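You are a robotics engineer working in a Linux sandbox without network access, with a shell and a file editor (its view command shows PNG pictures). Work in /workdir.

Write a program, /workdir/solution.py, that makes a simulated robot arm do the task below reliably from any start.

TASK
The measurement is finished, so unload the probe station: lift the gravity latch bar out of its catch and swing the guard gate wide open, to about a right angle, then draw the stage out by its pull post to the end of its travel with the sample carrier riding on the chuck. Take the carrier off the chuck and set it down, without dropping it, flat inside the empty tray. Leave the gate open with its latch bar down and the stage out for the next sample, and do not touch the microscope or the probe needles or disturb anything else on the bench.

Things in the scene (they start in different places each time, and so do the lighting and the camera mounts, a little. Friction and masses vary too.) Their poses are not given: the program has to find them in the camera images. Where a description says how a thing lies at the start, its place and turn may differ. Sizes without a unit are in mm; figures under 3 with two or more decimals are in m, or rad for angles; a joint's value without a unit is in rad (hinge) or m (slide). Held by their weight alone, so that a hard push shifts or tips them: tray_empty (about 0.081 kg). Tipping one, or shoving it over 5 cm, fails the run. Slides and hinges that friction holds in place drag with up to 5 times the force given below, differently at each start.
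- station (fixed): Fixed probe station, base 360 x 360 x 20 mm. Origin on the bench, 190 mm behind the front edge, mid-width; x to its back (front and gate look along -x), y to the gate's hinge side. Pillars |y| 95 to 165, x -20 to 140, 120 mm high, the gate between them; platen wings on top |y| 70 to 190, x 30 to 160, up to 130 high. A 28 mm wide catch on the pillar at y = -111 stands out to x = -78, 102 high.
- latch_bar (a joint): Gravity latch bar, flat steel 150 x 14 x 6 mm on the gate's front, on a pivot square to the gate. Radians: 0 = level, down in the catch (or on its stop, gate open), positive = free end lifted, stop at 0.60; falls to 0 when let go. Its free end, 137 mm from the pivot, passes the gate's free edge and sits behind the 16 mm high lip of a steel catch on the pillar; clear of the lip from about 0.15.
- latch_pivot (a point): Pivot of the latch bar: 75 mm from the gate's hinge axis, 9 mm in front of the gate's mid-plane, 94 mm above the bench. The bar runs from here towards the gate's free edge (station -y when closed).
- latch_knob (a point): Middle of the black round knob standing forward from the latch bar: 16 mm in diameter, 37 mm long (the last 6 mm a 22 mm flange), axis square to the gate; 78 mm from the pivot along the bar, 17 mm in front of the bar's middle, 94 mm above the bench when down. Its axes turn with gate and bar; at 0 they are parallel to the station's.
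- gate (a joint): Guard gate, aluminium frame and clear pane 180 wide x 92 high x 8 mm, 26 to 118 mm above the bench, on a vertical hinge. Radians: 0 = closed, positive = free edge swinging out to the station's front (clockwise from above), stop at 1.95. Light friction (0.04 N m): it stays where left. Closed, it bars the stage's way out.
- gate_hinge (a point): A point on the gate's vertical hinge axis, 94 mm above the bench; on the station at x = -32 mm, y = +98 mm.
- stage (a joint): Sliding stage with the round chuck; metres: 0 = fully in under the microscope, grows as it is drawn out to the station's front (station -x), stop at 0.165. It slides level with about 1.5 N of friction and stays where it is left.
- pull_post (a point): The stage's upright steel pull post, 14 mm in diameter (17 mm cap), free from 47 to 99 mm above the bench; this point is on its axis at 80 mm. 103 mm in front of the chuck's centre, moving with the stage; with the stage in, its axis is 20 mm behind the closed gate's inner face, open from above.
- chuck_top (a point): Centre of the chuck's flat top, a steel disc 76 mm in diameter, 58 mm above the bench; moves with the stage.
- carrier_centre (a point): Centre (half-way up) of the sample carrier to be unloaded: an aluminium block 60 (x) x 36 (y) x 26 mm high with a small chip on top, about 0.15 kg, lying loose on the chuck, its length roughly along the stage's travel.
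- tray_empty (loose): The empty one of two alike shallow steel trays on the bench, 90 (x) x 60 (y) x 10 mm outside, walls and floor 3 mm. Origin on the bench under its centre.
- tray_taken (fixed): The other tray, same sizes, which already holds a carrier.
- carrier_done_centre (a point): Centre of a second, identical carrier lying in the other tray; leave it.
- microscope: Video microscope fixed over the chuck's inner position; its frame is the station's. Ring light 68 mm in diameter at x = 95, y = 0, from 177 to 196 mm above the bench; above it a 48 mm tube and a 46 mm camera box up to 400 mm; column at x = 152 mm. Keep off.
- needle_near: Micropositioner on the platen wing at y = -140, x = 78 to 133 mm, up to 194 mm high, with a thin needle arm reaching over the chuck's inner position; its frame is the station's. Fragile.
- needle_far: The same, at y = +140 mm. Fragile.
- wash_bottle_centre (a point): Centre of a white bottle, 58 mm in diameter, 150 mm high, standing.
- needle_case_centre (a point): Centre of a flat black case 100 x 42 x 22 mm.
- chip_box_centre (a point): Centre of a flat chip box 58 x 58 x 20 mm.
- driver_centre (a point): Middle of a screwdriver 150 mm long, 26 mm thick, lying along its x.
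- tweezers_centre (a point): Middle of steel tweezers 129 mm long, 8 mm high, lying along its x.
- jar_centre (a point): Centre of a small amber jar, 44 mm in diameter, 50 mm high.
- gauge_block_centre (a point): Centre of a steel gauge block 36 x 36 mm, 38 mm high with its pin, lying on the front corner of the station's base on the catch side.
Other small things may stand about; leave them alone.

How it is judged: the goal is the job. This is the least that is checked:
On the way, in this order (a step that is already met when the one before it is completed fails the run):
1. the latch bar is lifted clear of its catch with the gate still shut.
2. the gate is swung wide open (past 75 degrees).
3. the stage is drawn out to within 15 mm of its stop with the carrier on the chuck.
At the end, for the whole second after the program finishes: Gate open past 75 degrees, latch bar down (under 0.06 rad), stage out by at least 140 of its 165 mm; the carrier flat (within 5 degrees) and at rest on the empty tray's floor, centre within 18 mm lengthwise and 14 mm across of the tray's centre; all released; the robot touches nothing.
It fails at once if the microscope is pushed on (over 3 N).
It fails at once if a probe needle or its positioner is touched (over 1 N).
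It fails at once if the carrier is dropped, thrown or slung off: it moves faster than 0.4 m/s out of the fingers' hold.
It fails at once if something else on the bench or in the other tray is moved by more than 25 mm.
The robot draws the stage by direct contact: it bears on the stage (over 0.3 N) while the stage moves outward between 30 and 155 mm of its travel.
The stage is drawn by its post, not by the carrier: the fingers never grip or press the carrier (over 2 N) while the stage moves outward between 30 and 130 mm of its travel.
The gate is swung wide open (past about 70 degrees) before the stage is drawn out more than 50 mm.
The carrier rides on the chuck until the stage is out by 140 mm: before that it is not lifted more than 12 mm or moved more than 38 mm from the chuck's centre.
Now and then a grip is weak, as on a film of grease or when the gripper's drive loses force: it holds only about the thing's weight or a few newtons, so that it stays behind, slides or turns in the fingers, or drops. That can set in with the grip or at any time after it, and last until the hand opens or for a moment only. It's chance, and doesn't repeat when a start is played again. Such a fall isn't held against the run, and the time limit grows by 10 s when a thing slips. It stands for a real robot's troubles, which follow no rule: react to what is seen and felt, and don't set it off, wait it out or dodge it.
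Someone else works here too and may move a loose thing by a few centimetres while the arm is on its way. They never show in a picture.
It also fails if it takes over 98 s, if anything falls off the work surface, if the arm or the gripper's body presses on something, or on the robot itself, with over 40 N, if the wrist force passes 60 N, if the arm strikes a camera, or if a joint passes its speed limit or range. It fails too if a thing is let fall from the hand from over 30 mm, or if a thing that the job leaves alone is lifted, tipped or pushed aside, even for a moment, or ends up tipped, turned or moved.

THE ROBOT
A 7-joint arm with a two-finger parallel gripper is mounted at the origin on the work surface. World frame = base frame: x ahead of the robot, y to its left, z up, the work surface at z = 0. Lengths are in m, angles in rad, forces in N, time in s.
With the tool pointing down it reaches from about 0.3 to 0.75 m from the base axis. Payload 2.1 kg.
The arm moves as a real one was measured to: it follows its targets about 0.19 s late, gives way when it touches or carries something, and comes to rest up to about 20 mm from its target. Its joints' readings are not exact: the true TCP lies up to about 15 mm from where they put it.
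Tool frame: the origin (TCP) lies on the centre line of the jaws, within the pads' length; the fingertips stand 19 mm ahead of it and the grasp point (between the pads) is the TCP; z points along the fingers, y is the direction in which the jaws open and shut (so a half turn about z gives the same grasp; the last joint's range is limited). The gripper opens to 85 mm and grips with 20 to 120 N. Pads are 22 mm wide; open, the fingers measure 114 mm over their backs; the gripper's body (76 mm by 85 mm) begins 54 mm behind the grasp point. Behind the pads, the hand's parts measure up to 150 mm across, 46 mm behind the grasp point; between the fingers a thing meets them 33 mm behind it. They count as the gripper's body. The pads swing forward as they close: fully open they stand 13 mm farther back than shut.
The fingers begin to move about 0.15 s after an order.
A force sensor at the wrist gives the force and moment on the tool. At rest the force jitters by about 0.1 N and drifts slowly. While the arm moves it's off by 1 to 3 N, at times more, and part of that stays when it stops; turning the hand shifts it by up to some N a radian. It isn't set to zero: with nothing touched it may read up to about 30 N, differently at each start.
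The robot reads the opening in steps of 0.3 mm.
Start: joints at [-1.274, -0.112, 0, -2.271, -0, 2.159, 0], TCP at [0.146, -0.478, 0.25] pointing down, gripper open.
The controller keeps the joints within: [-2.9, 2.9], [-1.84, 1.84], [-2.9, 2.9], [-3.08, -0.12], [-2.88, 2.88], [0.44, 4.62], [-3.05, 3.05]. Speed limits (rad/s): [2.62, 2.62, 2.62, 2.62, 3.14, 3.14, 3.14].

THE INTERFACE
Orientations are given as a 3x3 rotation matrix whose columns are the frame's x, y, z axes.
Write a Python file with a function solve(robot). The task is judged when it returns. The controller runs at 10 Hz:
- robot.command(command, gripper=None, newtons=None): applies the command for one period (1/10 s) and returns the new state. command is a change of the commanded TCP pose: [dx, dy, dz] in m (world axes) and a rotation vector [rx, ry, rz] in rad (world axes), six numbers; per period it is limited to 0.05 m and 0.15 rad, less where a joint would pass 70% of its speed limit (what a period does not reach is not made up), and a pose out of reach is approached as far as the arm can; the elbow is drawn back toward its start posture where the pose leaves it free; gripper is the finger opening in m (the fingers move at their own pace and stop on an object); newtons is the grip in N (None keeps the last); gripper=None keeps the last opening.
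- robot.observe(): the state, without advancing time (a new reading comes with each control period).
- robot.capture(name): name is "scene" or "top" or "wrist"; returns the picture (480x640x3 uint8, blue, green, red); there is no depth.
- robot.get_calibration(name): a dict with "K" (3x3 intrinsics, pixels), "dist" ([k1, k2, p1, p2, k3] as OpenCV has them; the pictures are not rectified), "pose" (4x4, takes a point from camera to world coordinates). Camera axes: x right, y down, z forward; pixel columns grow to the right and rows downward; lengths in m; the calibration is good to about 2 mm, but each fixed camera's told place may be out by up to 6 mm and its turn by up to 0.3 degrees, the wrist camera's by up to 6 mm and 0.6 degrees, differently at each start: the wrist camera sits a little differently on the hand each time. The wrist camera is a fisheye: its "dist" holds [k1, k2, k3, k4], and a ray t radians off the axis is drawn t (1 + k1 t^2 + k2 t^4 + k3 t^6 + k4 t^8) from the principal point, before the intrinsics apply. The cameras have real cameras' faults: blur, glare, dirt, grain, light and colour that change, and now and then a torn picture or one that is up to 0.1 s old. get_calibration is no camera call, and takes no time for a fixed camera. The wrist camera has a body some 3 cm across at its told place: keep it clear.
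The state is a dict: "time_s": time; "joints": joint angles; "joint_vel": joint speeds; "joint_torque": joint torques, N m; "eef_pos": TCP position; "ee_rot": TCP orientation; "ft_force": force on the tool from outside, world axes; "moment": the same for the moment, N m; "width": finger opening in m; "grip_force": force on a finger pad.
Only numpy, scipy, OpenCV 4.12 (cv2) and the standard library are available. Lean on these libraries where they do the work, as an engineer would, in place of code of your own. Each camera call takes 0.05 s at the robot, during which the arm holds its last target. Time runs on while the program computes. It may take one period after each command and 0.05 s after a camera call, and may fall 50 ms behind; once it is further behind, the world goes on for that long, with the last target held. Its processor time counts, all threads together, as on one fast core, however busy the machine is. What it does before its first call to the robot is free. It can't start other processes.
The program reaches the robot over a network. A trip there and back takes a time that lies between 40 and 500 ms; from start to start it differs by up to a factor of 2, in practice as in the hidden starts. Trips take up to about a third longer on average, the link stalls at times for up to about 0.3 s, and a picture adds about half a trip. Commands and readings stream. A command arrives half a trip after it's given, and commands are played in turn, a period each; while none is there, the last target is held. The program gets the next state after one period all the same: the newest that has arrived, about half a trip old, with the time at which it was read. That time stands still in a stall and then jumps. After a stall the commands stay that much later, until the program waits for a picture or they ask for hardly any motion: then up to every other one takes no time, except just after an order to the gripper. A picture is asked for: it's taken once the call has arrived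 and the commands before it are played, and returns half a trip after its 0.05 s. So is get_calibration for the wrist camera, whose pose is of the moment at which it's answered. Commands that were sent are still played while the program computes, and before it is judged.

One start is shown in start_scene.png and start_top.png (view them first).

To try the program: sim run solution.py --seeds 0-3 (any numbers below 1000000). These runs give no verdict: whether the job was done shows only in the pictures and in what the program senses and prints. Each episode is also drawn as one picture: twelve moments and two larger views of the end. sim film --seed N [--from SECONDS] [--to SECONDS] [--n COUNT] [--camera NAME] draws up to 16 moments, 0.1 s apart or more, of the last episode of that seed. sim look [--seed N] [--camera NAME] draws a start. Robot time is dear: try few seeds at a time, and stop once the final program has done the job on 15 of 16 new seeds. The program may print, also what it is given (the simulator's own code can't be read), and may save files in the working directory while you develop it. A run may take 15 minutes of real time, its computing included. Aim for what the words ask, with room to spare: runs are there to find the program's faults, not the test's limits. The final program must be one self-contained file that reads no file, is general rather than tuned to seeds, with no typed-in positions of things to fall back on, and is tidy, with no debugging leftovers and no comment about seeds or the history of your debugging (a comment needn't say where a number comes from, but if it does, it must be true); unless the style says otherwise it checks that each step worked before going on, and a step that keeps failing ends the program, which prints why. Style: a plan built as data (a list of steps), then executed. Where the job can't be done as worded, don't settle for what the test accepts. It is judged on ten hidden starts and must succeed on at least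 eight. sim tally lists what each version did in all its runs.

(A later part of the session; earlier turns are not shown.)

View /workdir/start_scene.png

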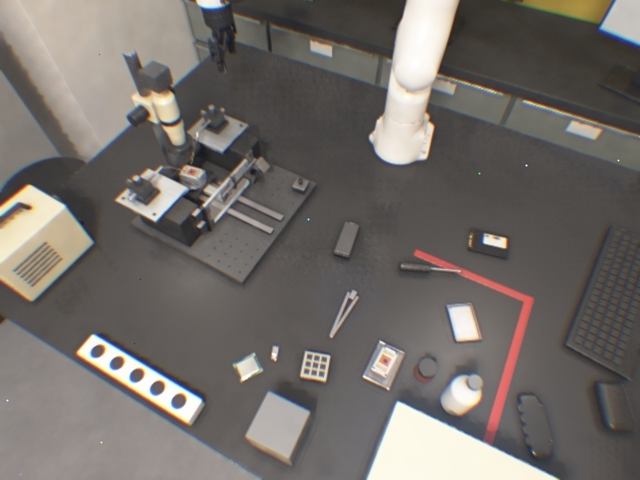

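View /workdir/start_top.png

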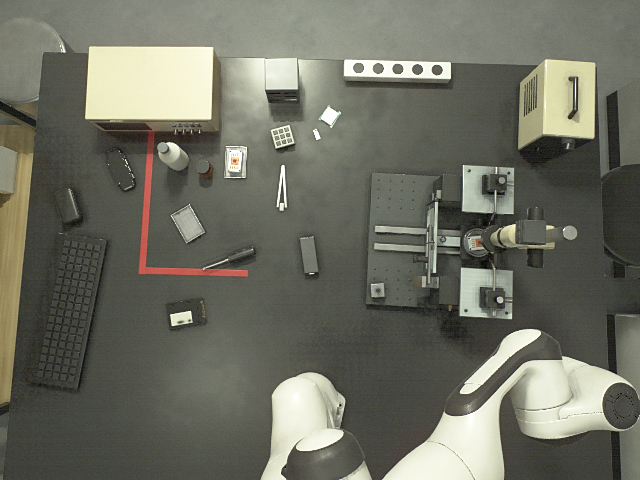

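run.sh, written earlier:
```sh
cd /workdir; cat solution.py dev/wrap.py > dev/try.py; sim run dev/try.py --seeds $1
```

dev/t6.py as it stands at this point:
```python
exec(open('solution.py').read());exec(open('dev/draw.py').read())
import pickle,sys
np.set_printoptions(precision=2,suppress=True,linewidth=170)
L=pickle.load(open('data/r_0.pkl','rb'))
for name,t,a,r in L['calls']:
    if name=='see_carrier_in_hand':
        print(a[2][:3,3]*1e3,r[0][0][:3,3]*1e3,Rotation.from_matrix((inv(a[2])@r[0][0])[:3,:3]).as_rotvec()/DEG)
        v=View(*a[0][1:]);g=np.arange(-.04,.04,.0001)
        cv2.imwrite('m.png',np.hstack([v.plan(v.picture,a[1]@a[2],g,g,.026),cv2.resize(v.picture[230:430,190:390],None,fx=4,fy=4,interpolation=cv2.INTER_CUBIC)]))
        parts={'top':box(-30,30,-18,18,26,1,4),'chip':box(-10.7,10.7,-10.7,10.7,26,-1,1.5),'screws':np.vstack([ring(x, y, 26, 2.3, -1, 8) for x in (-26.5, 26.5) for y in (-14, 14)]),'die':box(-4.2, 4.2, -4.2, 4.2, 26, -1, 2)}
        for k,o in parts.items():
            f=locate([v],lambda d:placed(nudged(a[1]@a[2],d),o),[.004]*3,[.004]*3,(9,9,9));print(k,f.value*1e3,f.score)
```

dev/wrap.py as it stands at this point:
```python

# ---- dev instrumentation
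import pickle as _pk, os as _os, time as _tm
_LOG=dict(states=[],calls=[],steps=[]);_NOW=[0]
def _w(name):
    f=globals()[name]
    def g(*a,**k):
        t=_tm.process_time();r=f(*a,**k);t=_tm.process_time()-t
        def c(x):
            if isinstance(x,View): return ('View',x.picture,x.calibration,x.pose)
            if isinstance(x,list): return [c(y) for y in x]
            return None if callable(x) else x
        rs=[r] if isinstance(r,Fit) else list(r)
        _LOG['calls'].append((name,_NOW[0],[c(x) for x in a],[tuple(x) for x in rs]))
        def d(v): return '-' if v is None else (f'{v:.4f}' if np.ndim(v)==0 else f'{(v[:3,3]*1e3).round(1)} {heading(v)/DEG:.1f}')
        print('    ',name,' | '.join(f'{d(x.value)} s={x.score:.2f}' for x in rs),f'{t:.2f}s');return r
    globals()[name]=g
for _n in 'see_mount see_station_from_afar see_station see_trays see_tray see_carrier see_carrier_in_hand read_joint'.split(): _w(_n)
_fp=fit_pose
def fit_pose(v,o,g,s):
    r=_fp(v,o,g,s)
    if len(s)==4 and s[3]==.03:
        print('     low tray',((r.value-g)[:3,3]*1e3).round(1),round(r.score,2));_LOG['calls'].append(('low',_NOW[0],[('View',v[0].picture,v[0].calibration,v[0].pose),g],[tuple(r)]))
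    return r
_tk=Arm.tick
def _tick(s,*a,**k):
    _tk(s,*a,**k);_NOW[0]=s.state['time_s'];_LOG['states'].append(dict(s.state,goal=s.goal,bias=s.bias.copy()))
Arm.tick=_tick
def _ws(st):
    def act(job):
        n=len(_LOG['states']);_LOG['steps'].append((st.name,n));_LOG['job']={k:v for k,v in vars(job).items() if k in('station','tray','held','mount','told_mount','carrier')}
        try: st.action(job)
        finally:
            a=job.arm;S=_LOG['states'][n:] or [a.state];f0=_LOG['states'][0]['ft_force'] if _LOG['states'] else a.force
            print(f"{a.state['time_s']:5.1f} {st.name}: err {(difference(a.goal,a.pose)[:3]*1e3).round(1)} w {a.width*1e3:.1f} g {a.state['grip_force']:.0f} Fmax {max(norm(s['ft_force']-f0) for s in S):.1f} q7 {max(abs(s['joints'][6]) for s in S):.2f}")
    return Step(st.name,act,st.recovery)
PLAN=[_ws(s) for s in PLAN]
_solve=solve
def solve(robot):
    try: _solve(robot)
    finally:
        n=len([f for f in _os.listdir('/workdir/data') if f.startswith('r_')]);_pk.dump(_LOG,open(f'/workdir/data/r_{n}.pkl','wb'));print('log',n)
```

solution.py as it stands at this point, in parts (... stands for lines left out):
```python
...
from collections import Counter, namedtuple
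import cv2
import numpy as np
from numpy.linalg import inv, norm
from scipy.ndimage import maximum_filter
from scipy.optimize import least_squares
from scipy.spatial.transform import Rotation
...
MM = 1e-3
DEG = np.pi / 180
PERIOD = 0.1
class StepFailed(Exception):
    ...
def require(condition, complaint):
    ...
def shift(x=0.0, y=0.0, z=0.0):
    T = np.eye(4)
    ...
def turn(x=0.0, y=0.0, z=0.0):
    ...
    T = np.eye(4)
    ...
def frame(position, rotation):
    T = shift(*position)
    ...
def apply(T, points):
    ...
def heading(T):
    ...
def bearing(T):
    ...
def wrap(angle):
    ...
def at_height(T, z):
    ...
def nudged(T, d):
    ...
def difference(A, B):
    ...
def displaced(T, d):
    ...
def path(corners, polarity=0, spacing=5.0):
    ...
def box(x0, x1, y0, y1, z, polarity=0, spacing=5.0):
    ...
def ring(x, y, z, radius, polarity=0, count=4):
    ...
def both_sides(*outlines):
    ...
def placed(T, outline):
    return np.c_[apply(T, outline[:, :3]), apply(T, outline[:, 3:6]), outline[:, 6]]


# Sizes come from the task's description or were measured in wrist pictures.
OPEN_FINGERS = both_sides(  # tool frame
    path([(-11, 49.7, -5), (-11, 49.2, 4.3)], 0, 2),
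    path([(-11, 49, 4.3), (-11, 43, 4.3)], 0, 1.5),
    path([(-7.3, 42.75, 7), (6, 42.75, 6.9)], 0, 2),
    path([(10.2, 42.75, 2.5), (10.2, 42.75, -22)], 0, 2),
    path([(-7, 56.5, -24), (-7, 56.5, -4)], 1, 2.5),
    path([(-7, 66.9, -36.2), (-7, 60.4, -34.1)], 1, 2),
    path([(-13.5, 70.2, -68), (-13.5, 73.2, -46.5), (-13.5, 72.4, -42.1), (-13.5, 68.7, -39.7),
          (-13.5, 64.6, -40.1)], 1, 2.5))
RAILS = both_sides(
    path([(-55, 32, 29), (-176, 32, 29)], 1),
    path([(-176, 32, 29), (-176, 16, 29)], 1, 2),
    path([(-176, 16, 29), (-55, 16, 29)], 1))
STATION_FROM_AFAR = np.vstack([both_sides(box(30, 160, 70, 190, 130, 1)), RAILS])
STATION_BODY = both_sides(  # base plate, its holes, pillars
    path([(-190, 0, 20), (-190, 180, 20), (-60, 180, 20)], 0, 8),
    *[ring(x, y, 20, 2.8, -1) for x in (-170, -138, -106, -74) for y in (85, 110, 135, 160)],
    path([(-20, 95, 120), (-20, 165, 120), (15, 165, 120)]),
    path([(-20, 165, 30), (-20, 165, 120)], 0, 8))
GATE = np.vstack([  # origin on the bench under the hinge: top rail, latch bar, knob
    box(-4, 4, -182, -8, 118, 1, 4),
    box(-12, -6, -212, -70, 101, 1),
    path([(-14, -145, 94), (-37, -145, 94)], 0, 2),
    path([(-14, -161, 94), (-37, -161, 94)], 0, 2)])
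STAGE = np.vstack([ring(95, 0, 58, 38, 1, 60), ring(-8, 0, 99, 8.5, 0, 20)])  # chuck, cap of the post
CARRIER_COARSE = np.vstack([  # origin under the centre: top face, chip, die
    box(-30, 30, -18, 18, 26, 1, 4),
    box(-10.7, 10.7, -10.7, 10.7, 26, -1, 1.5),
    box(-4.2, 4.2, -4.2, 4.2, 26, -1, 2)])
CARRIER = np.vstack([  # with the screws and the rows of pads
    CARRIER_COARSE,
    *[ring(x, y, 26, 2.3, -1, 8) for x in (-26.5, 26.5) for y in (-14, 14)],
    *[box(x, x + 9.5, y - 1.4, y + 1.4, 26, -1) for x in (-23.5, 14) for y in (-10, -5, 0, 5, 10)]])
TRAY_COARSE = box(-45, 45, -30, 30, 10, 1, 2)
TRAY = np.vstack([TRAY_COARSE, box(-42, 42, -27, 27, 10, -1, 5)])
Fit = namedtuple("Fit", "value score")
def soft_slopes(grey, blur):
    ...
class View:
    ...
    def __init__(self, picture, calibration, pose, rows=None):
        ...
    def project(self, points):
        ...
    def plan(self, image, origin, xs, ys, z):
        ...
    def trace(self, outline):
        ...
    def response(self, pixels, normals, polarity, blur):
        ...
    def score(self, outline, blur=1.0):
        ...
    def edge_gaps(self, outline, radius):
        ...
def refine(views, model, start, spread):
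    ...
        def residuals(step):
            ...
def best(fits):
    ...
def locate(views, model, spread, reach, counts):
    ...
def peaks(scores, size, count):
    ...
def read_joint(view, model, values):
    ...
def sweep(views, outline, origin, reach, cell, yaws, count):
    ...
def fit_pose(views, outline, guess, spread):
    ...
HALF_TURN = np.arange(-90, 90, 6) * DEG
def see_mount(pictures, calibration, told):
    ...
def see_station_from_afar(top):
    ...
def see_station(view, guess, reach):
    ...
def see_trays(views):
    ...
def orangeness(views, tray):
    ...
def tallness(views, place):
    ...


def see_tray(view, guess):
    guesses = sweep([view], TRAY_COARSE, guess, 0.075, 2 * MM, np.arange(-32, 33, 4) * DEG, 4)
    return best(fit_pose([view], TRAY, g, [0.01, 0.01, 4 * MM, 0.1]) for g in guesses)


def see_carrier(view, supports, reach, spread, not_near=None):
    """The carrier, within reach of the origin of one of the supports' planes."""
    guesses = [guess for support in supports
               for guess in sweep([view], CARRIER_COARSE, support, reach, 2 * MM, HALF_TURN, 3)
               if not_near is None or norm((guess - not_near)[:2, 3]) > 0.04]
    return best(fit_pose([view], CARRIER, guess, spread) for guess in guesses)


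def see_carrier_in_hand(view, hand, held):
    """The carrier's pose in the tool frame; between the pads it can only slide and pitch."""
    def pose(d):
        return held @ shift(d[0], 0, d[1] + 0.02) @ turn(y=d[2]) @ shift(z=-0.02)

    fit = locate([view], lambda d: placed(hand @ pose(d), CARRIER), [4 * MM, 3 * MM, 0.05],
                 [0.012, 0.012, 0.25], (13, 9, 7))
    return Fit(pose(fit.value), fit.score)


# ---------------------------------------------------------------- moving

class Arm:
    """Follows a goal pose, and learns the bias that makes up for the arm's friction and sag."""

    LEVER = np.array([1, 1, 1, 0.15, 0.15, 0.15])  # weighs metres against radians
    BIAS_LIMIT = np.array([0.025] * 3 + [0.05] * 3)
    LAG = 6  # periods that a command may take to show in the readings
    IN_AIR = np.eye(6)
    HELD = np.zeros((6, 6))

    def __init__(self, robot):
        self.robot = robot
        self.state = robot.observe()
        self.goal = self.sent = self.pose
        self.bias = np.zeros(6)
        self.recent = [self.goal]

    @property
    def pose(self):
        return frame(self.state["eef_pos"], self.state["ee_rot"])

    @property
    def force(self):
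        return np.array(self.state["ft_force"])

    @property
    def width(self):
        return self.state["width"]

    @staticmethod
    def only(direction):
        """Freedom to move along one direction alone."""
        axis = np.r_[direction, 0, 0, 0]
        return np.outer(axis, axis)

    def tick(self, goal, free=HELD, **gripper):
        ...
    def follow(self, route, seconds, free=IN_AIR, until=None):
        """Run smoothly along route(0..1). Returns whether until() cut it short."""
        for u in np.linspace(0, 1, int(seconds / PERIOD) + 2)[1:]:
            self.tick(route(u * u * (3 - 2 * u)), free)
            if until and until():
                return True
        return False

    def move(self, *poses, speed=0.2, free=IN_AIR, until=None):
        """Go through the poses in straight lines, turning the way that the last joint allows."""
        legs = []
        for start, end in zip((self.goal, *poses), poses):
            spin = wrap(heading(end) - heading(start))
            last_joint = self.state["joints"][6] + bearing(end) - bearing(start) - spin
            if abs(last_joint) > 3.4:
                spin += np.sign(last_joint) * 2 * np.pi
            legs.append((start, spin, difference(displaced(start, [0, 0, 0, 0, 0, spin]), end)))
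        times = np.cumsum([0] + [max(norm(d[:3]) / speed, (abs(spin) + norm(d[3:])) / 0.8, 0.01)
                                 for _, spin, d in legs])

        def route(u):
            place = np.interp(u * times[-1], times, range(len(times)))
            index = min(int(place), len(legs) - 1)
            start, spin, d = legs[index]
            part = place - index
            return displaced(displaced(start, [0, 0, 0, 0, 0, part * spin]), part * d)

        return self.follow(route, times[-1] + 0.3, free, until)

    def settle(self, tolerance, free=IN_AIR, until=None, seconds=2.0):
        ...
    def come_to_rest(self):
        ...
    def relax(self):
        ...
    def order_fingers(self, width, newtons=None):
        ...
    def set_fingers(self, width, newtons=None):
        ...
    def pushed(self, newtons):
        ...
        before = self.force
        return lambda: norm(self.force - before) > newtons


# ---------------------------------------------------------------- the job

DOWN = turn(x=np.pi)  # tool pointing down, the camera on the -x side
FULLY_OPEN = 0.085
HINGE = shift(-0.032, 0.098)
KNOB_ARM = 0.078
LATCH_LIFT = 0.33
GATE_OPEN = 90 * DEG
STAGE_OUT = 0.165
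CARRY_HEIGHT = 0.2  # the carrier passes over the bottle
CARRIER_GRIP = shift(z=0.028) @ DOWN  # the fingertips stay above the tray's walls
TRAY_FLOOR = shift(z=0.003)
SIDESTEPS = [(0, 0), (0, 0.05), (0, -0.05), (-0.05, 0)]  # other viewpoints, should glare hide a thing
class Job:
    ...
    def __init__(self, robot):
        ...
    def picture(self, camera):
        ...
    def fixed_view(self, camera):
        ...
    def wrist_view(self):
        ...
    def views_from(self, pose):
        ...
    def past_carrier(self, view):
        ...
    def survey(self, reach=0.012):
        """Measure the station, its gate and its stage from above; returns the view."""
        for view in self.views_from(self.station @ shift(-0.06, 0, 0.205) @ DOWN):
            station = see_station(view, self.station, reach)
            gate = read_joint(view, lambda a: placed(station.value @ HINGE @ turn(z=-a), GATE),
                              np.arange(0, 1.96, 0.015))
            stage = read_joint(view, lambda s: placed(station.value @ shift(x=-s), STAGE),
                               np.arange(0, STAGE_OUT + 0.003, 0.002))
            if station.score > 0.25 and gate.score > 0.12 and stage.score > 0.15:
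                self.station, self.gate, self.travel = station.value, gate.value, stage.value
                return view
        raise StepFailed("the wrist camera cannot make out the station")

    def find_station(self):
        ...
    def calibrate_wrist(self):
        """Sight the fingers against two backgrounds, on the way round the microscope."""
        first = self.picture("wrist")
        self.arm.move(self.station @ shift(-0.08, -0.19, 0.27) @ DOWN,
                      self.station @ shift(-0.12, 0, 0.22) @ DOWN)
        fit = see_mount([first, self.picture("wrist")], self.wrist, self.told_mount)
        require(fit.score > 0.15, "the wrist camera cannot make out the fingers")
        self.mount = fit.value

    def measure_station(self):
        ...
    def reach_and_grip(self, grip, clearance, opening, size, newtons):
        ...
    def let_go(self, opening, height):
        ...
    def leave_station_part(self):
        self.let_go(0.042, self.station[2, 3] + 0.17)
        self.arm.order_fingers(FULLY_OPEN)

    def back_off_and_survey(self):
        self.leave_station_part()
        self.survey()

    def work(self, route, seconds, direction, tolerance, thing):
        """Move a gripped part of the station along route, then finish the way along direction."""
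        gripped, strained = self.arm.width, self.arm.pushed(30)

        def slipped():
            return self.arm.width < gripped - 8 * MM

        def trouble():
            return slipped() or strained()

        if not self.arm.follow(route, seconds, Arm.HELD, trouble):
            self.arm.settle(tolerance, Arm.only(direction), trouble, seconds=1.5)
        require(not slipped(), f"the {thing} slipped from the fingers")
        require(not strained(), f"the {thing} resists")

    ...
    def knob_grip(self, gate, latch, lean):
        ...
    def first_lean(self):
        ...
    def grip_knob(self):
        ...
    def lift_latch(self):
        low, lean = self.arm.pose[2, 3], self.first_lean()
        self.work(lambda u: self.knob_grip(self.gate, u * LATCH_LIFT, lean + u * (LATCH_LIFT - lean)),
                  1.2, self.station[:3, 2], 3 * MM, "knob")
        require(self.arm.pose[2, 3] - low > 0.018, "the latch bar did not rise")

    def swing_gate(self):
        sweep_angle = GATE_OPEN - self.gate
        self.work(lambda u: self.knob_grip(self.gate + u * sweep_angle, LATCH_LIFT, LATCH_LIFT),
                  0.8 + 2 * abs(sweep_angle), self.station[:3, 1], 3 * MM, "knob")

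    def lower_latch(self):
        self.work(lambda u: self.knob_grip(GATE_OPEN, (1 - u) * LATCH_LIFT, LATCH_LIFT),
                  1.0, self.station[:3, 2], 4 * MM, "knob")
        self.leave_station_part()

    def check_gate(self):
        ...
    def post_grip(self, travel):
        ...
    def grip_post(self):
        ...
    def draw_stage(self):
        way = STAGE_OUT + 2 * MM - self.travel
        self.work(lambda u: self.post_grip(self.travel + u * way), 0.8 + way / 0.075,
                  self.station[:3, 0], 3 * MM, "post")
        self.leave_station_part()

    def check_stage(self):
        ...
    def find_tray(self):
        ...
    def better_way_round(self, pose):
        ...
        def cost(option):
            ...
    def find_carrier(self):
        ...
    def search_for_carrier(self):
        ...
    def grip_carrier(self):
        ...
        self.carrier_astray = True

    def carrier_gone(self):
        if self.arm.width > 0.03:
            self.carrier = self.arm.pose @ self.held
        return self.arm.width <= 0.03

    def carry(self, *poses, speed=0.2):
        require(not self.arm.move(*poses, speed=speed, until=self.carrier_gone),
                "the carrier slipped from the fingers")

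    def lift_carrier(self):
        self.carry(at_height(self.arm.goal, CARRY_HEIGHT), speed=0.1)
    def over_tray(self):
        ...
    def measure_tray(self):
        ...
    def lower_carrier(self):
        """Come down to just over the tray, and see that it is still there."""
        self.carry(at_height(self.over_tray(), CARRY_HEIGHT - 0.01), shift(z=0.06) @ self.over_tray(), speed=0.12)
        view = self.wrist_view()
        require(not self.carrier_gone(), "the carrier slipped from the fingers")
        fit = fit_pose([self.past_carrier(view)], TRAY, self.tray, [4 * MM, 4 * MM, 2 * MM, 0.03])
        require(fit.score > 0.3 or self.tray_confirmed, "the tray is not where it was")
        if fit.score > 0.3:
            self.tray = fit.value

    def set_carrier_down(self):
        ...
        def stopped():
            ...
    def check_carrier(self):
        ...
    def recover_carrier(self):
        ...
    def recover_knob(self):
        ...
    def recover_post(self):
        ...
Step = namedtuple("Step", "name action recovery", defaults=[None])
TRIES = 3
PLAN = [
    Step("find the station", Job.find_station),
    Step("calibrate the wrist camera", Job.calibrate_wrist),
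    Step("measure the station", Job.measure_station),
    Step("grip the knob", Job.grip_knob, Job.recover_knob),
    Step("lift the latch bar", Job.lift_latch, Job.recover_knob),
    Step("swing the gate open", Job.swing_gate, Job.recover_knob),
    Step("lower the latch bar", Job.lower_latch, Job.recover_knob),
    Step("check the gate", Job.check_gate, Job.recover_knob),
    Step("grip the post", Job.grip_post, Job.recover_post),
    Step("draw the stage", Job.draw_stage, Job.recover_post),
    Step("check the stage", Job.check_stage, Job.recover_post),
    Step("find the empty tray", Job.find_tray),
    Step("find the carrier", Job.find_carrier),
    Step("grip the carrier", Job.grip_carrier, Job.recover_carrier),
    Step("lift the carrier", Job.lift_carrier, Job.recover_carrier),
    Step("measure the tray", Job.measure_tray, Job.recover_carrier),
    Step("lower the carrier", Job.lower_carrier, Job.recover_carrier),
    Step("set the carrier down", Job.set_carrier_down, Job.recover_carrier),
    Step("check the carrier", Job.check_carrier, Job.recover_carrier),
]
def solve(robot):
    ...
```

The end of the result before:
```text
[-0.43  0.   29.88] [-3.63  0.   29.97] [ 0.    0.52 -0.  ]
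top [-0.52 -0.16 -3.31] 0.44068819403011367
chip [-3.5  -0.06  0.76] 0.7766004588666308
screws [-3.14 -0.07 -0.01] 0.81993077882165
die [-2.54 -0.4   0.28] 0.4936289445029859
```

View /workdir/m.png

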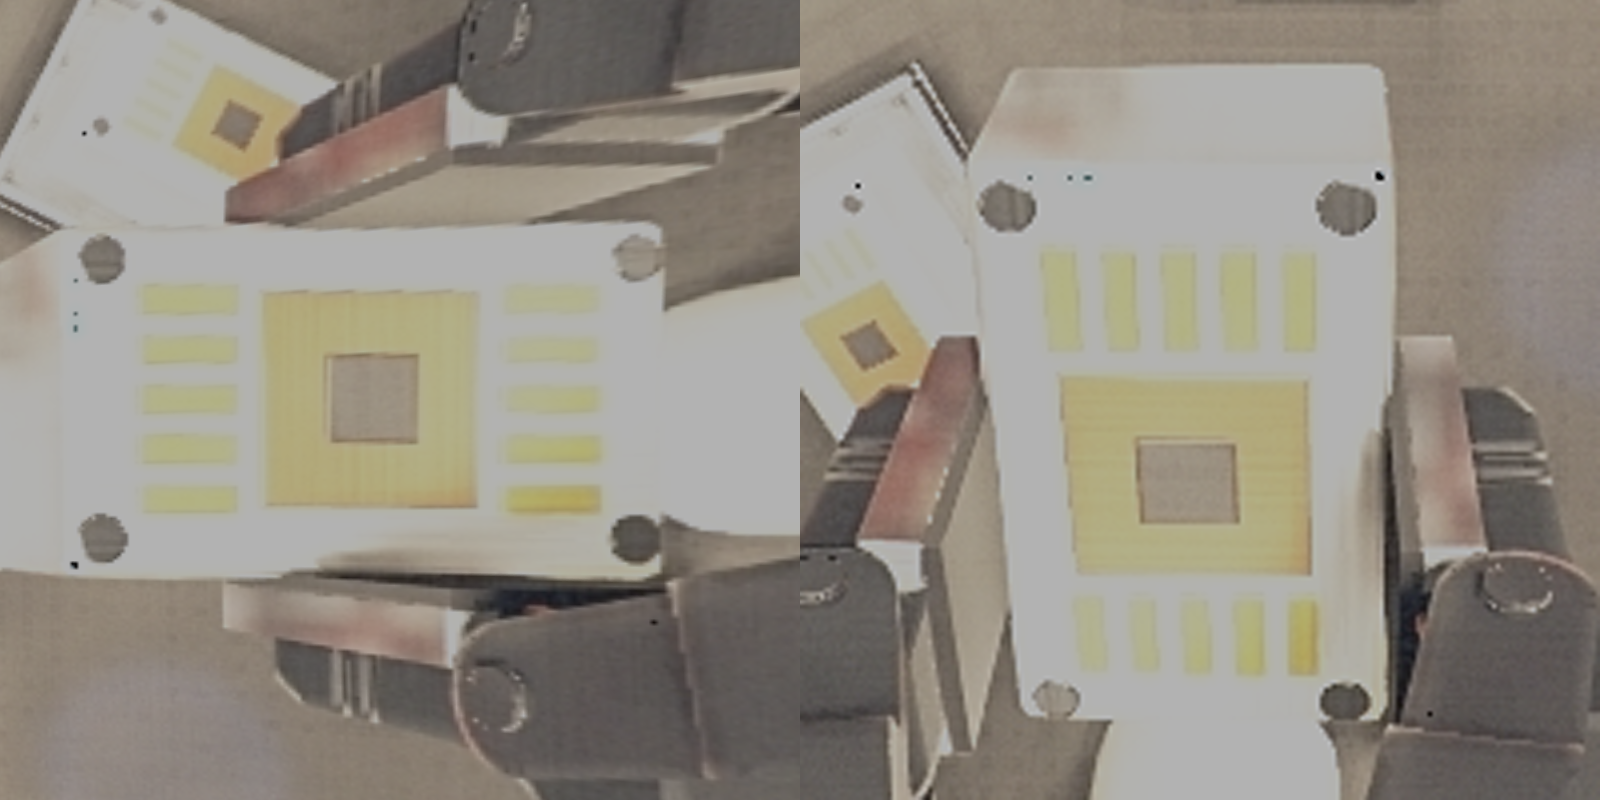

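```bash
cd /workdir; cat > dev/t6.py <<'E'
exec(open('solution.py').read());exec(open('dev/draw.py').read())
import pickle,sys
np.set_printoptions(precision=2,suppress=True,linewidth=170)
L=pickle.load(open('data/r_0.pkl','rb'));ims=[]
for name,t,a,r in L['calls']:
    if name in('low','see_tray'):
        v=View(*a[0][1:]);o=r[0][0]
        if name=='low':
            for dx in np.arange(-8,3,1.): print(dx,round(v.score(placed(o@shift(dx*MM),TRAY)),2))
            f=locate([v],lambda d:placed(nudged(a[1],d),TRAY),[.006,.006,.003,.03],[.01,.01,.004,.04],(11,11,3,3));print(f);o=nudged(a[1],f.value)
        c=v.project(apply(o,[-.02,0,.01])).astype(int)*5;v.picture=np.pad(v.picture,((0,480-len(v.picture)),(0,0),(0,0)))
        ims.append(draw(v,[placed(o,TRAY)],5)[c[1]-300:c[1]+500,c[0]-350:c[0]+350])
cv2.imwrite('m.png',np.hstack(ims))
E
python3 dev/t6.py
```

View /workdir/m.png

```text
-8.0 0.42
-7.0 0.37
-6.0 0.45
-5.0 0.71
-4.0 0.66
-3.0 0.36
-2.0 0.14
-1.0 0.32
0.0 0.59
1.0 0.52
2.0 0.44
Fit(value=array([-0.,  0., -0.,  0.]), score=np.float64(0.7006890309898062))
```

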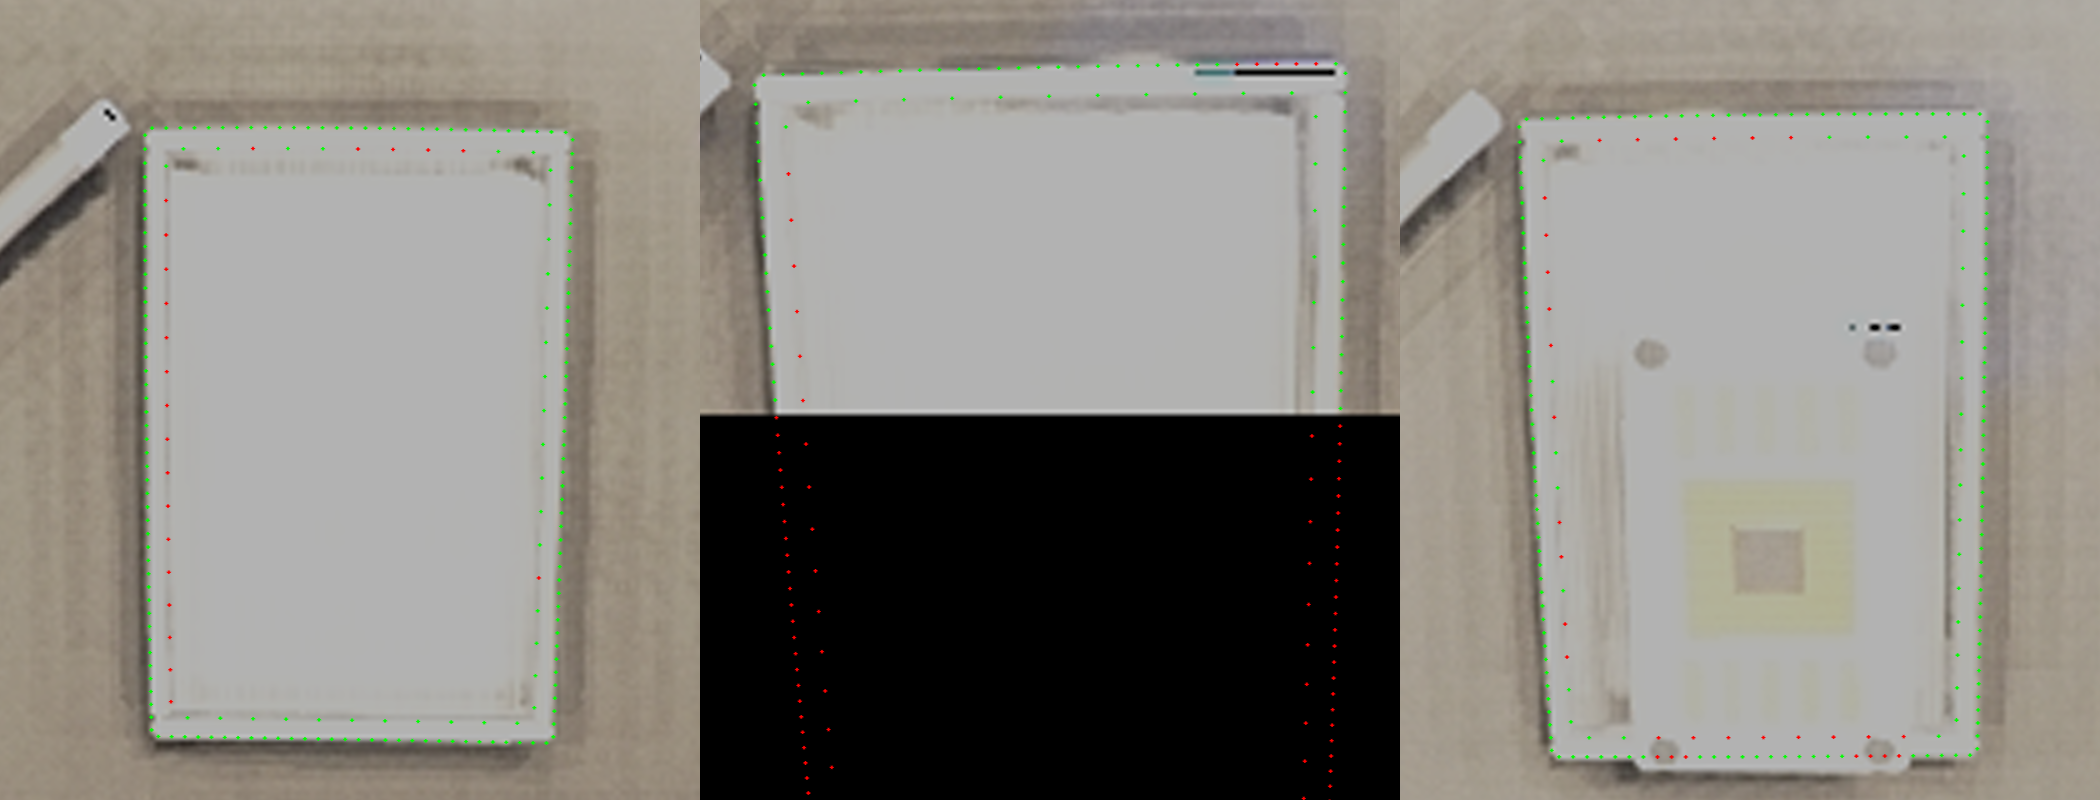

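```bash
cd /workdir; cat > dev/p1.py <<'E'
s=open('solution.py').read()
def r(a,b):
    global s
    assert s.count(a)==1,(s.count(a),a);s=s.replace(a,b)
r("box(-4.2, 4.2, -4.2, 4.2, 26, -1, 2)","box(-4.4, 4.4, -4.4, 4.4, 26, -1, 2)")
r("box(x, x + 9.5, y - 1.4, y + 1.4, 26, -1) for x in (-23.5, 14)","box(x, x + 9.6, y - 1.4, y + 1.4, 26, -1) for x in (-23, 13.4)")
r('''def see_carrier(view,''','''def see_tray_end(view, guess):
    """The tray from close by, with only its near end in sight; the end and both sides must show."""
    fit = locate([view], lambda d: placed(nudged(guess, d), TRAY), [6 * MM, 6 * MM, 3 * MM, 0.03],
                 [0.01, 0.01, 4 * MM, 0.04], (11, 11, 3, 3))
    tray = nudged(guess, fit.value)
    sides = [(-20, 30, 10), (-45, 30, 10), (-45, -30, 10), (-20, -30, 10)]
    return Fit(tray, min(view.score(placed(tray, path(sides[i:i + 2], 1, 2))) for i in range(3)))


def see_carrier(view,''')
r('''        fit = fit_pose([self.past_carrier(view)], TRAY, self.tray, [4 * MM, 4 * MM, 2 * MM, 0.03])
        require(fit.score > 0.3 or self.tray_confirmed, "the tray is not where it was")
        if fit.score > 0.3:
''','''        fit = see_tray_end(self.past_carrier(view), self.tray)
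        require(fit.score > 0.2 or self.tray_confirmed, "the tray is not where it was")
        if fit.score > 0.2:
''')
r('''    def only(direction):
        """Freedom to move along one direction alone."""
        axis = np.r_[direction, 0, 0, 0]
        return np.outer(axis, axis)
''','''    def along(T, axes):
        """Freedom to move along the named axes of the frame T alone."""
        directions = np.pad(T[:3, ["xyz".index(axis) for axis in axes]], ((0, 3), (0, 0)))
        return directions @ directions.T
''')
r('''    def work(self, route, seconds, direction, tolerance, thing):
        """Move a gripped part of the station along route, then finish the way along direction."""''','''    def work(self, thing, route, seconds, axes, tolerance):
        """Move a gripped part of the station along route; it ends free to move along the station's axes."""''')
r("Arm.only(direction)","Arm.along(self.station, axes)")
r('''self.work(lambda u: self.knob_grip(self.gate, u * LATCH_LIFT, lean + u * (LATCH_LIFT - lean)),
                  1.2, self.station[:3, 2], 3 * MM, "knob")''','''self.work("knob", lambda u: self.knob_grip(self.gate, u * LATCH_LIFT, lean + u * (LATCH_LIFT - lean)),
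                  1.2, "z", 4 * MM)''')
r('''self.work(lambda u: self.knob_grip(self.gate + u * sweep_angle, LATCH_LIFT, LATCH_LIFT),
                  0.8 + 2 * abs(sweep_angle), self.station[:3, 1], 3 * MM, "knob")''','''self.work("knob", lambda u: self.knob_grip(self.gate + u * way, LATCH_LIFT, LATCH_LIFT),
                  0.8 + 1.7 * abs(way), "y", 8 * MM)''')
r("sweep_angle = GATE_OPEN","way = GATE_OPEN")
r('''self.work(lambda u: self.knob_grip(GATE_OPEN, (1 - u) * LATCH_LIFT, LATCH_LIFT),
                  1.0, self.station[:3, 2], 4 * MM, "knob")''','''self.work("knob", lambda u: self.knob_grip(GATE_OPEN, (1 - u) * LATCH_LIFT, LATCH_LIFT),
                  0.8, "yz", 7 * MM)''')
r('''self.work(lambda u: self.post_grip(self.travel + u * way), 0.8 + way / 0.075,
                  self.station[:3, 0], 3 * MM, "post")''','''self.work("post", lambda u: self.post_grip(self.travel + u * way), 0.8 + way / 0.075, "x", 3 * MM)''')
r('''        """Sight the fingers against two backgrounds, on the way round the microscope."""
        first = self.picture("wrist")
        self.arm.move(self.station @ shift(-0.08, -0.19, 0.27) @ DOWN,
                      self.station @ shift(-0.12, 0, 0.22) @ DOWN)
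''','''        """Sight the fingers against two backgrounds, before and after going round the microscope."""
        first = self.picture("wrist")
        self.arm.move(self.station @ shift(-0.08, -0.19, 0.27) @ DOWN, self.station @ SURVEY_POSE)
''')
r("self.station @ shift(-0.06, 0, 0.205) @ DOWN","self.station @ SURVEY_POSE")
r("FULLY_OPEN = 0.085\n","SURVEY_POSE = shift(-0.06, 0, 0.205) @ DOWN  # in the station's frame\nFULLY_OPEN = 0.085\n")
r("(abs(spin) + norm(d[3:])) / 0.8","(abs(spin) + norm(d[3:])) / 0.9")
r("    def move(self, *poses, speed=0.2,","    def move(self, *poses, speed=0.22,")
r("    def carry(self, *poses, speed=0.2):","    def carry(self, *poses, speed=0.2):")
open('solution.py','w').write(s)
w=open('dev/wrap.py').read()
w=w[:w.index('_fp=fit_pose')]+w[w.index('_tk=Arm.tick'):]
w=w.replace("see_tray see","see_tray see_tray_end see");open('dev/wrap.py','w').write(w)
E
python3 dev/p1.py; sed -i "s/'low'/'see_tray_end'/" dev/show.py; bash dev/run.sh 1-4
```

```text
seed 1: ran (73.8 s, 0.86 s of it while the program computed)
  peaks (forces smoothed over 0.04 s; joint_speed as a share of its limit): {'wrist_N': 12.15, 'joint_speed': 0.33}
  printed:
         see_station_from_afar [ 554.3 -170.    -1. ] -71.4 s=0.93 0.48s
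      0.0 find the station: err [0. 0. 0.] w 85.5 g 0 Fmax 0.0 q7 0.00
         see_mount [ -86.4  -17.  -121.3] -89.9 s=0.67 0.06s
      4.8 calibrate the wrist camera: err [-35.6  -8.1   7.9] w 85.5 g 0 Fmax 2.3 q7 0.98
         see_station [ 566.4 -193.1    5.1] -72.2 s=0.70 0.09s
         read_joint 0.0141 s=0.64 0.03s
         read_joint -0.0021 s=0.49 0.02s
      8.6 measure the station: err [-9.7 -5.6  1.1] w 85.5 g 0 Fmax 0.6 q7 1.04
     14.6 grip the knob: err [-0.3  0.3 -2. ] w 20.1 g 27 Fmax 3.8 q7 1.04
     16.8 lift the latch bar: err [-1.9 -0.6 -3.5] w 20.1 g 27 Fmax 4.2 q7 1.14
     20.8 swing the gate open: err [-8.6  4.1  0.1] w 20.1 g 27 Fmax 4.5 q7 2.56
     24.6 lower the latch bar: err [  3.6   0.4 -19. ] w 42.0 g 0 Fmax 8.1 q7 2.60
         see_station [ 566.3 -193.2    4.5] -72.2 s=0.64 0.02s
         read_joint 1.6226 s=0.50 0.03s
         read_joint -0.0025 s=0.37 0.02s
     29.9 check the gate: err [-3.   3.  -2.8] w 85.0 g 0 Fmax 1.5 q7 2.61
     36.0 grip the post: err [ 1.7 -0.5  0.6] w 12.1 g 65 Fmax 4.7 q7 1.22
     42.6 draw the stage: err [  4.9  -3.1 -24.4] w 42.0 g 0 Fmax 11.8 q7 1.61
         see_station [ 566.7 -192.7    4.7] -72.2 s=0.50 0.04s
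         read_joint 1.6230 s=0.51 0.04s
         read_joint 0.1660 s=0.71 0.02s
     46.3 check the stage: err [-4.7  4.5  1.7] w 85.0 g 0 Fmax 2.1 q7 1.55
         see_trays [466.1 214.7  -3.6] -4.3 s=0.66 | [ 908.1 -109.3    1.2] -89.6 s=0.71 0.39s
     46.3 find the empty tray: err [-4.7  4.5  1.7] w 85.0 g 0 Fmax 0.2 q7 1.04
         see_carrier [ 541.8 -121.2   63.5] -76.0 s=0.78 0.06s
     51.2 find the carrier: err [-0.5 -0.4  0.7] w 85.0 g 0 Fmax 1.1 q7 1.04
     55.4 grip the carrier: err [-0.2  0.7  1.3] w 34.9 g 51 Fmax 1.9 q7 1.10
     56.8 lift the carrier: err [  3.3   0.4 -25.6] w 34.9 g 50 Fmax 2.5 q7 1.10
         see_carrier_in_hand [-2.2 -0.  27.8] -0.0 s=0.69 0.03s
         see_tray [480.7 206.6   4.1] -4.0 s=0.83 0.06s
     61.5 measure the tray: err [-7.9 -3.7  0.6] w 34.9 g 51 Fmax 3.0 q7 1.10
         see_tray_end [478.6 208.9   2.7] -3.6 s=0.91 0.03s
     65.7 lower the carrier: err [ 0.1  0.8 -0.6] w 34.9 g 50 Fmax 2.6 q7 0.47
     70.8 set the carrier down: err [ -0.7  -0.8 -22.8] w 52.1 g 0 Fmax 5.5 q7 0.47
         see_tray [479.7 207.7   5.8] -3.9 s=0.83 0.06s
         see_carrier [483.3 207.3   8. ] -4.3 s=0.81 0.06s
     72.4 check the carrier: err [-2.3 -2.  -6.6] w 52.1 g 0 Fmax 0.7 q7 0.47
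    Done: gate open, stage out, carrier in the tray.
    log 4
seed 2: ran (71.83 s, 0.95 s of it while the program computed)
  peaks (forces smoothed over 0.04 s; joint_speed as a share of its limit): {'wrist_N': 11.27, 'joint_speed': 0.38}; upsets: ['tray_empty was moved 19 mm at 57.3 s']
  printed:
         see_station_from_afar [ 517.5 -275.5    1.6] -99.2 s=0.87 0.47s
      0.0 find the station: err [0. 0. 0.] w 85.5 g 0 Fmax 0.0 q7 0.00
         see_mount [ -88.7  -12.7 -122.7] -90.3 s=0.60 0.05s
      4.4 calibrate the wrist camera: err [-33.7   8.6   6. ] w 85.5 g 0 Fmax 2.1 q7 1.33
         see_station [ 515.8 -290.7    5.4] -99.8 s=0.67 0.12s
         read_joint 0.0106 s=0.59 0.04s
         read_joint -0.0020 s=0.55 0.02s
      8.0 measure the station: err [-12.8   1.5   2.6] w 85.5 g 0 Fmax 0.6 q7 1.36
     12.9 grip the knob: err [-0.7  0.2 -1.5] w 19.8 g 26 Fmax 17.5 q7 1.36
     15.0 lift the latch bar: err [-2.9 -1.  -3.7] w 19.8 g 25 Fmax 7.6 q7 1.37
     18.9 swing the gate open: err [-5.8  6.5 -1.4] w 19.8 g 26 Fmax 5.2 q7 2.79
     22.8 lower the latch bar: err [  3.7  -0.2 -23.6] w 42.0 g 0 Fmax 6.6 q7 2.83
         see_station [ 515.7 -290.5    7.1] -99.8 s=0.65 0.04s
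         read_joint 1.6329 s=0.59 0.03s
         read_joint -0.0001 s=0.61 0.02s
     28.0 check the gate: err [-2.4  2.8 -3.2] w 85.0 g 0 Fmax 1.4 q7 2.85
     34.1 grip the post: err [ 0.3 -0.9 -1.2] w 12.4 g 63 Fmax 3.2 q7 1.58
     40.2 draw the stage: err [  4.4  -2.9 -21.8] w 42.0 g 0 Fmax 7.9 q7 1.89
         see_station [ 516.3 -290.2    7.6] -99.8 s=0.53 0.05s
         read_joint 1.6342 s=0.62 0.04s
         read_joint 0.1649 s=0.67 0.02s
     43.7 check the stage: err [-1.3  3.1  0.5] w 85.0 g 0 Fmax 2.7 q7 1.86
         see_trays [568.8 358.8   5.1] 9.3 s=0.82 | [ 6.066e+02  2.462e+02 -5.000e-01] -16.2 s=0.60 0.41s
     43.7 find the empty tray: err [-1.3  3.1  0.5] w 85.0 g 0 Fmax 0.4 q7 1.37
         see_carrier [ 529.8 -219.3   63.8] -117.6 s=0.49 0.06s
     48.2 find the carrier: err [-4.2  1.   5.7] w 85.0 g 0 Fmax 1.3 q7 1.37
     53.1 grip the carrier: err [ 0.8  0.8 -0.2] w 34.9 g 51 Fmax 9.4 q7 1.68
     54.5 lift the carrier: err [  0.7   1.1 -23.2] w 34.9 g 50 Fmax 3.0 q7 1.68
         see_carrier_in_hand [-2.5 -0.  26.9] 0.0 s=0.59 0.03s
         see_tray [589.6 368.1   6. ] 8.2 s=0.84 0.06s
     60.4 measure the tray: err [11.9 -5.  -4.7] w 34.9 g 50 Fmax 4.0 q7 1.68
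         see_tray_end [587.1 370.3   5.1] 8.5 s=0.88 0.03s
     64.0 lower the carrier: err [-5.2 -4.3  6.6] w 34.9 g 50 Fmax 2.6 q7 0.43
     69.1 set the carrier down: err [  0.1  -0.9 -20. ] w 52.1 g 0 Fmax 3.7 q7 0.43
         see_tray [588.3 369.3   6.2] 8.2 s=0.80 0.06s
         see_carrier [593.6 369.7   9.5] 8.3 s=0.82 0.06s
     70.5 check the carrier: err [-2.  -1.4 -6.7] w 52.1 g 0 Fmax 0.8 q7 0.43
    Done: gate open, stage out, carrier in the tray.
    log 3
seed 3: ran (70.72 s, 0.99 s of it while the program computed)
  peaks (forces smoothed over 0.04 s; joint_speed as a share of its limit): {'wrist_N': 10.84, 'joint_speed': 0.32}; upsets: ['tray_empty was moved 25 mm at 55.0 s']
  printed:
         see_station_from_afar [ 5.351e+02 -2.892e+02  5.000e-01] -83.4 s=0.93 0.49s
      0.0 find the station: err [0. 0. 0.] w 85.5 g 0 Fmax 0.0 q7 0.00
         see_mount [ -83.5  -13.2 -119.7] -89.9 s=0.64 0.08s
      4.1 calibrate the wrist camera: err [-34.2  -0.5   6.3] w 85.5 g 0 Fmax 2.1 q7 1.03
         see_station [ 538.4 -300.2    5.1] -84.2 s=0.72 0.13s
         read_joint 0.0173 s=0.48 0.03s
         read_joint -0.0023 s=0.50 0.02s
      7.5 measure the station: err [-11.2  -5.2   1.1] w 85.5 g 0 Fmax 0.7 q7 1.06
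     12.5 grip the knob: err [ 0.1 -0.7  1. ] w 19.5 g 26 Fmax 13.4 q7 1.06
     14.1 lift the latch bar: err [-1.5 -0.4 -3.6] w 19.5 g 26 Fmax 4.5 q7 1.15
     18.3 swing the gate open: err [-6.3  6.7  0. ] w 19.5 g 27 Fmax 4.2 q7 2.58
     22.7 lower the latch bar: err [  5.4  -0.7 -27.1] w 42.0 g 0 Fmax 9.8 q7 2.62
         see_station [ 538.1 -299.9    4.8] -84.3 s=0.62 0.05s
         read_joint 1.6498 s=0.63 0.03s
         read_joint -0.0027 s=0.51 0.02s
     28.0 check the gate: err [-3.5  4.4 -3.2] w 85.0 g 0 Fmax 1.4 q7 2.64
     33.9 grip the post: err [ 2.6 -0.9 -0. ] w 12.1 g 64 Fmax 4.1 q7 1.24
     40.4 draw the stage: err [  3.3  -3.4 -16.5] w 42.0 g 0 Fmax 11.2 q7 1.61
         see_station [ 538.5 -299.4    5.2] -84.3 s=0.51 0.05s
         read_joint 1.6495 s=0.64 0.03s
         read_joint 0.1666 s=0.73 0.02s
     43.9 check the stage: err [-1.9  5.1  0.4] w 85.0 g 0 Fmax 2.0 q7 1.56
         see_trays [ 5.649e+02  2.479e+02 -5.000e-01] 31.6 s=0.88 | [415.1 434.9  -1.1] -22.0 s=0.68 0.40s
     43.9 find the empty tray: err [-1.9  5.1  0.4] w 85.0 g 0 Fmax 0.3 q7 1.06
         see_carrier [ 529.7 -222.2   63.8] -98.0 s=0.83 0.05s
     48.2 find the carrier: err [-0.2 -0.3 -0.3] w 85.0 g 0 Fmax 1.1 q7 1.06
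     52.0 grip the carrier: err [0.7 1.1 1.1] w 34.9 g 51 Fmax 1.8 q7 1.30
     53.4 lift the carrier: err [  1.8   2.  -20.3] w 34.9 g 50 Fmax 2.5 q7 1.30
         see_carrier_in_hand [-0.9  0.  29.7] -0.0 s=0.63 0.03s
         see_tray [565.6 265.1   4.4] 30.5 s=0.75 0.06s
     58.9 measure the tray: err [ 9.9 -7.  -4.9] w 34.9 g 50 Fmax 2.7 q7 1.30
         see_tray_end [563.4 267.3   2.6] 30.4 s=0.85 0.03s
     62.4 lower the carrier: err [-4.4 -3.2  9.7] w 34.9 g 50 Fmax 2.5 q7 0.09
     67.8 set the carrier down: err [ -0.4   0.1 -24.8] w 52.1 g 0 Fmax 7.3 q7 0.08
         see_tray [564.2 265.7   5.9] 30.6 s=0.68 0.06s
         see_carrier [567.2 265.7   8. ] 31.0 s=0.67 0.07s
     69.3 check the carrier: err [-2.6 -0.2 -5.1] w 52.1 g 0 Fmax 0.8 q7 0.07
    Done: gate open, stage out, carrier in the tray.
    log 2
seed 4: ran (69.36 s, 0.91 s of it while the program computed)
  peaks (forces smoothed over 0.04 s; joint_speed as a share of its limit): {'wrist_N': 11.45, 'joint_speed': 0.36}
  printed:
         see_station_from_afar [ 447.1 -313.9   -1.6] -99.6 s=0.94 0.48s
      0.0 find the station: err [0. 0. 0.] w 85.5 g 0 Fmax 0.0 q7 0.00
         see_mount [ -83.   -12.9 -127.4] -89.8 s=0.67 0.07s
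      4.3 calibrate the wrist camera: err [-45.7  14.    7.7] w 85.5 g 0 Fmax 2.4 q7 1.15
         see_station [ 457.  -329.2    5.3] -100.0 s=0.71 0.08s
         read_joint 0.0052 s=0.70 0.03s
         read_joint -0.0008 s=0.46 0.02s
      8.1 measure the station: err [-8.3  2.6  1.1] w 85.5 g 0 Fmax 0.7 q7 1.21
     13.0 grip the knob: err [ 0.5 -0.7 -1.7] w 19.2 g 27 Fmax 6.5 q7 1.23
     14.8 lift the latch bar: err [-1.1 -0.7 -3.8] w 19.2 g 27 Fmax 6.5 q7 1.33
     18.6 swing the gate open: err [-4.4  5.9 -2. ] w 19.2 g 27 Fmax 5.3 q7 2.71
     22.4 lower the latch bar: err [  3.3  -0.3 -22.2] w 42.0 g 0 Fmax 7.8 q7 2.75
         see_station [ 457.3 -329.     5.1] -100.0 s=0.63 0.03s
         read_joint 1.6438 s=0.60 0.03s
         read_joint -0.0011 s=0.62 0.02s
     26.3 check the gate: err [-0.3  2.7 -2.5] w 85.0 g 0 Fmax 1.7 q7 2.77
     31.6 grip the post: err [ 1.4 -0.9 -2. ] w 12.4 g 65 Fmax 1.8 q7 1.49
     37.9 draw the stage: err [  4.5  -3.1 -38.3] w 42.0 g 0 Fmax 10.8 q7 1.86
         see_station [ 457.7 -329.1    5.3] -100.0 s=0.52 0.04s
         read_joint 1.6410 s=0.55 0.03s
         read_joint 0.1657 s=0.69 0.02s
     41.7 check the stage: err [-7.3  1.9  8.6] w 85.0 g 0 Fmax 2.0 q7 1.81
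         see_trays [590.3 125.2  -0.8] -9.6 s=0.89 | [533.9 263.1  -0. ] 8.8 s=0.87 0.42s
     41.7 find the empty tray: err [-7.3  1.9  8.6] w 85.0 g 0 Fmax 0.3 q7 1.24
         see_carrier [ 467.9 -256.3   62.6] -113.2 s=0.86 0.06s
     46.4 find the carrier: err [-0.7 -0.3  0.8] w 85.0 g 0 Fmax 1.3 q7 1.24
     50.8 grip the carrier: err [ 0.4  0.6 -0.7] w 34.9 g 51 Fmax 17.1 q7 1.48
     52.2 lift the carrier: err [  2.9  -0.7 -26. ] w 34.9 g 51 Fmax 2.5 q7 1.48
         see_carrier_in_hand [-3.  -0.  25.2] 0.0 s=0.77 0.03s
         see_tray [606.5 117.2   5.9] -9.9 s=0.85 0.06s
     57.4 measure the tray: err [ 8.2 -9.  -7.6] w 34.9 g 51 Fmax 3.1 q7 1.47
         see_tray_end [605.  120.1   4.7] -9.5 s=0.92 0.03s
     61.4 lower the carrier: err [-5.7 -1.   8.1] w 34.9 g 51 Fmax 2.4 q7 0.38
     66.5 set the carrier down: err [ -1.7  -0.6 -21.3] w 52.1 g 0 Fmax 9.1 q7 0.38
         see_tray [605.7 118.7   7.3] -9.7 s=0.81 0.07s
         see_carrier [608.7 117.1  10.4] -8.9 s=0.86 0.06s
     68.0 check the carrier: err [-2.8 -0.3 -6.9] w 52.1 g 0 Fmax 0.8 q7 0.38
    Done: gate open, stage out, carrier in the tray.
    log 1
seed 1 drawn, picture: /workdir/pics/film_7_1.png
seed 2 drawn, picture: /workdir/pics/film_7_2.png
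seed 3 drawn, picture: /workdir/pics/film_7_3.png
seed 4 drawn, picture: /workdir/pics/film_7_4.png
4 run
```

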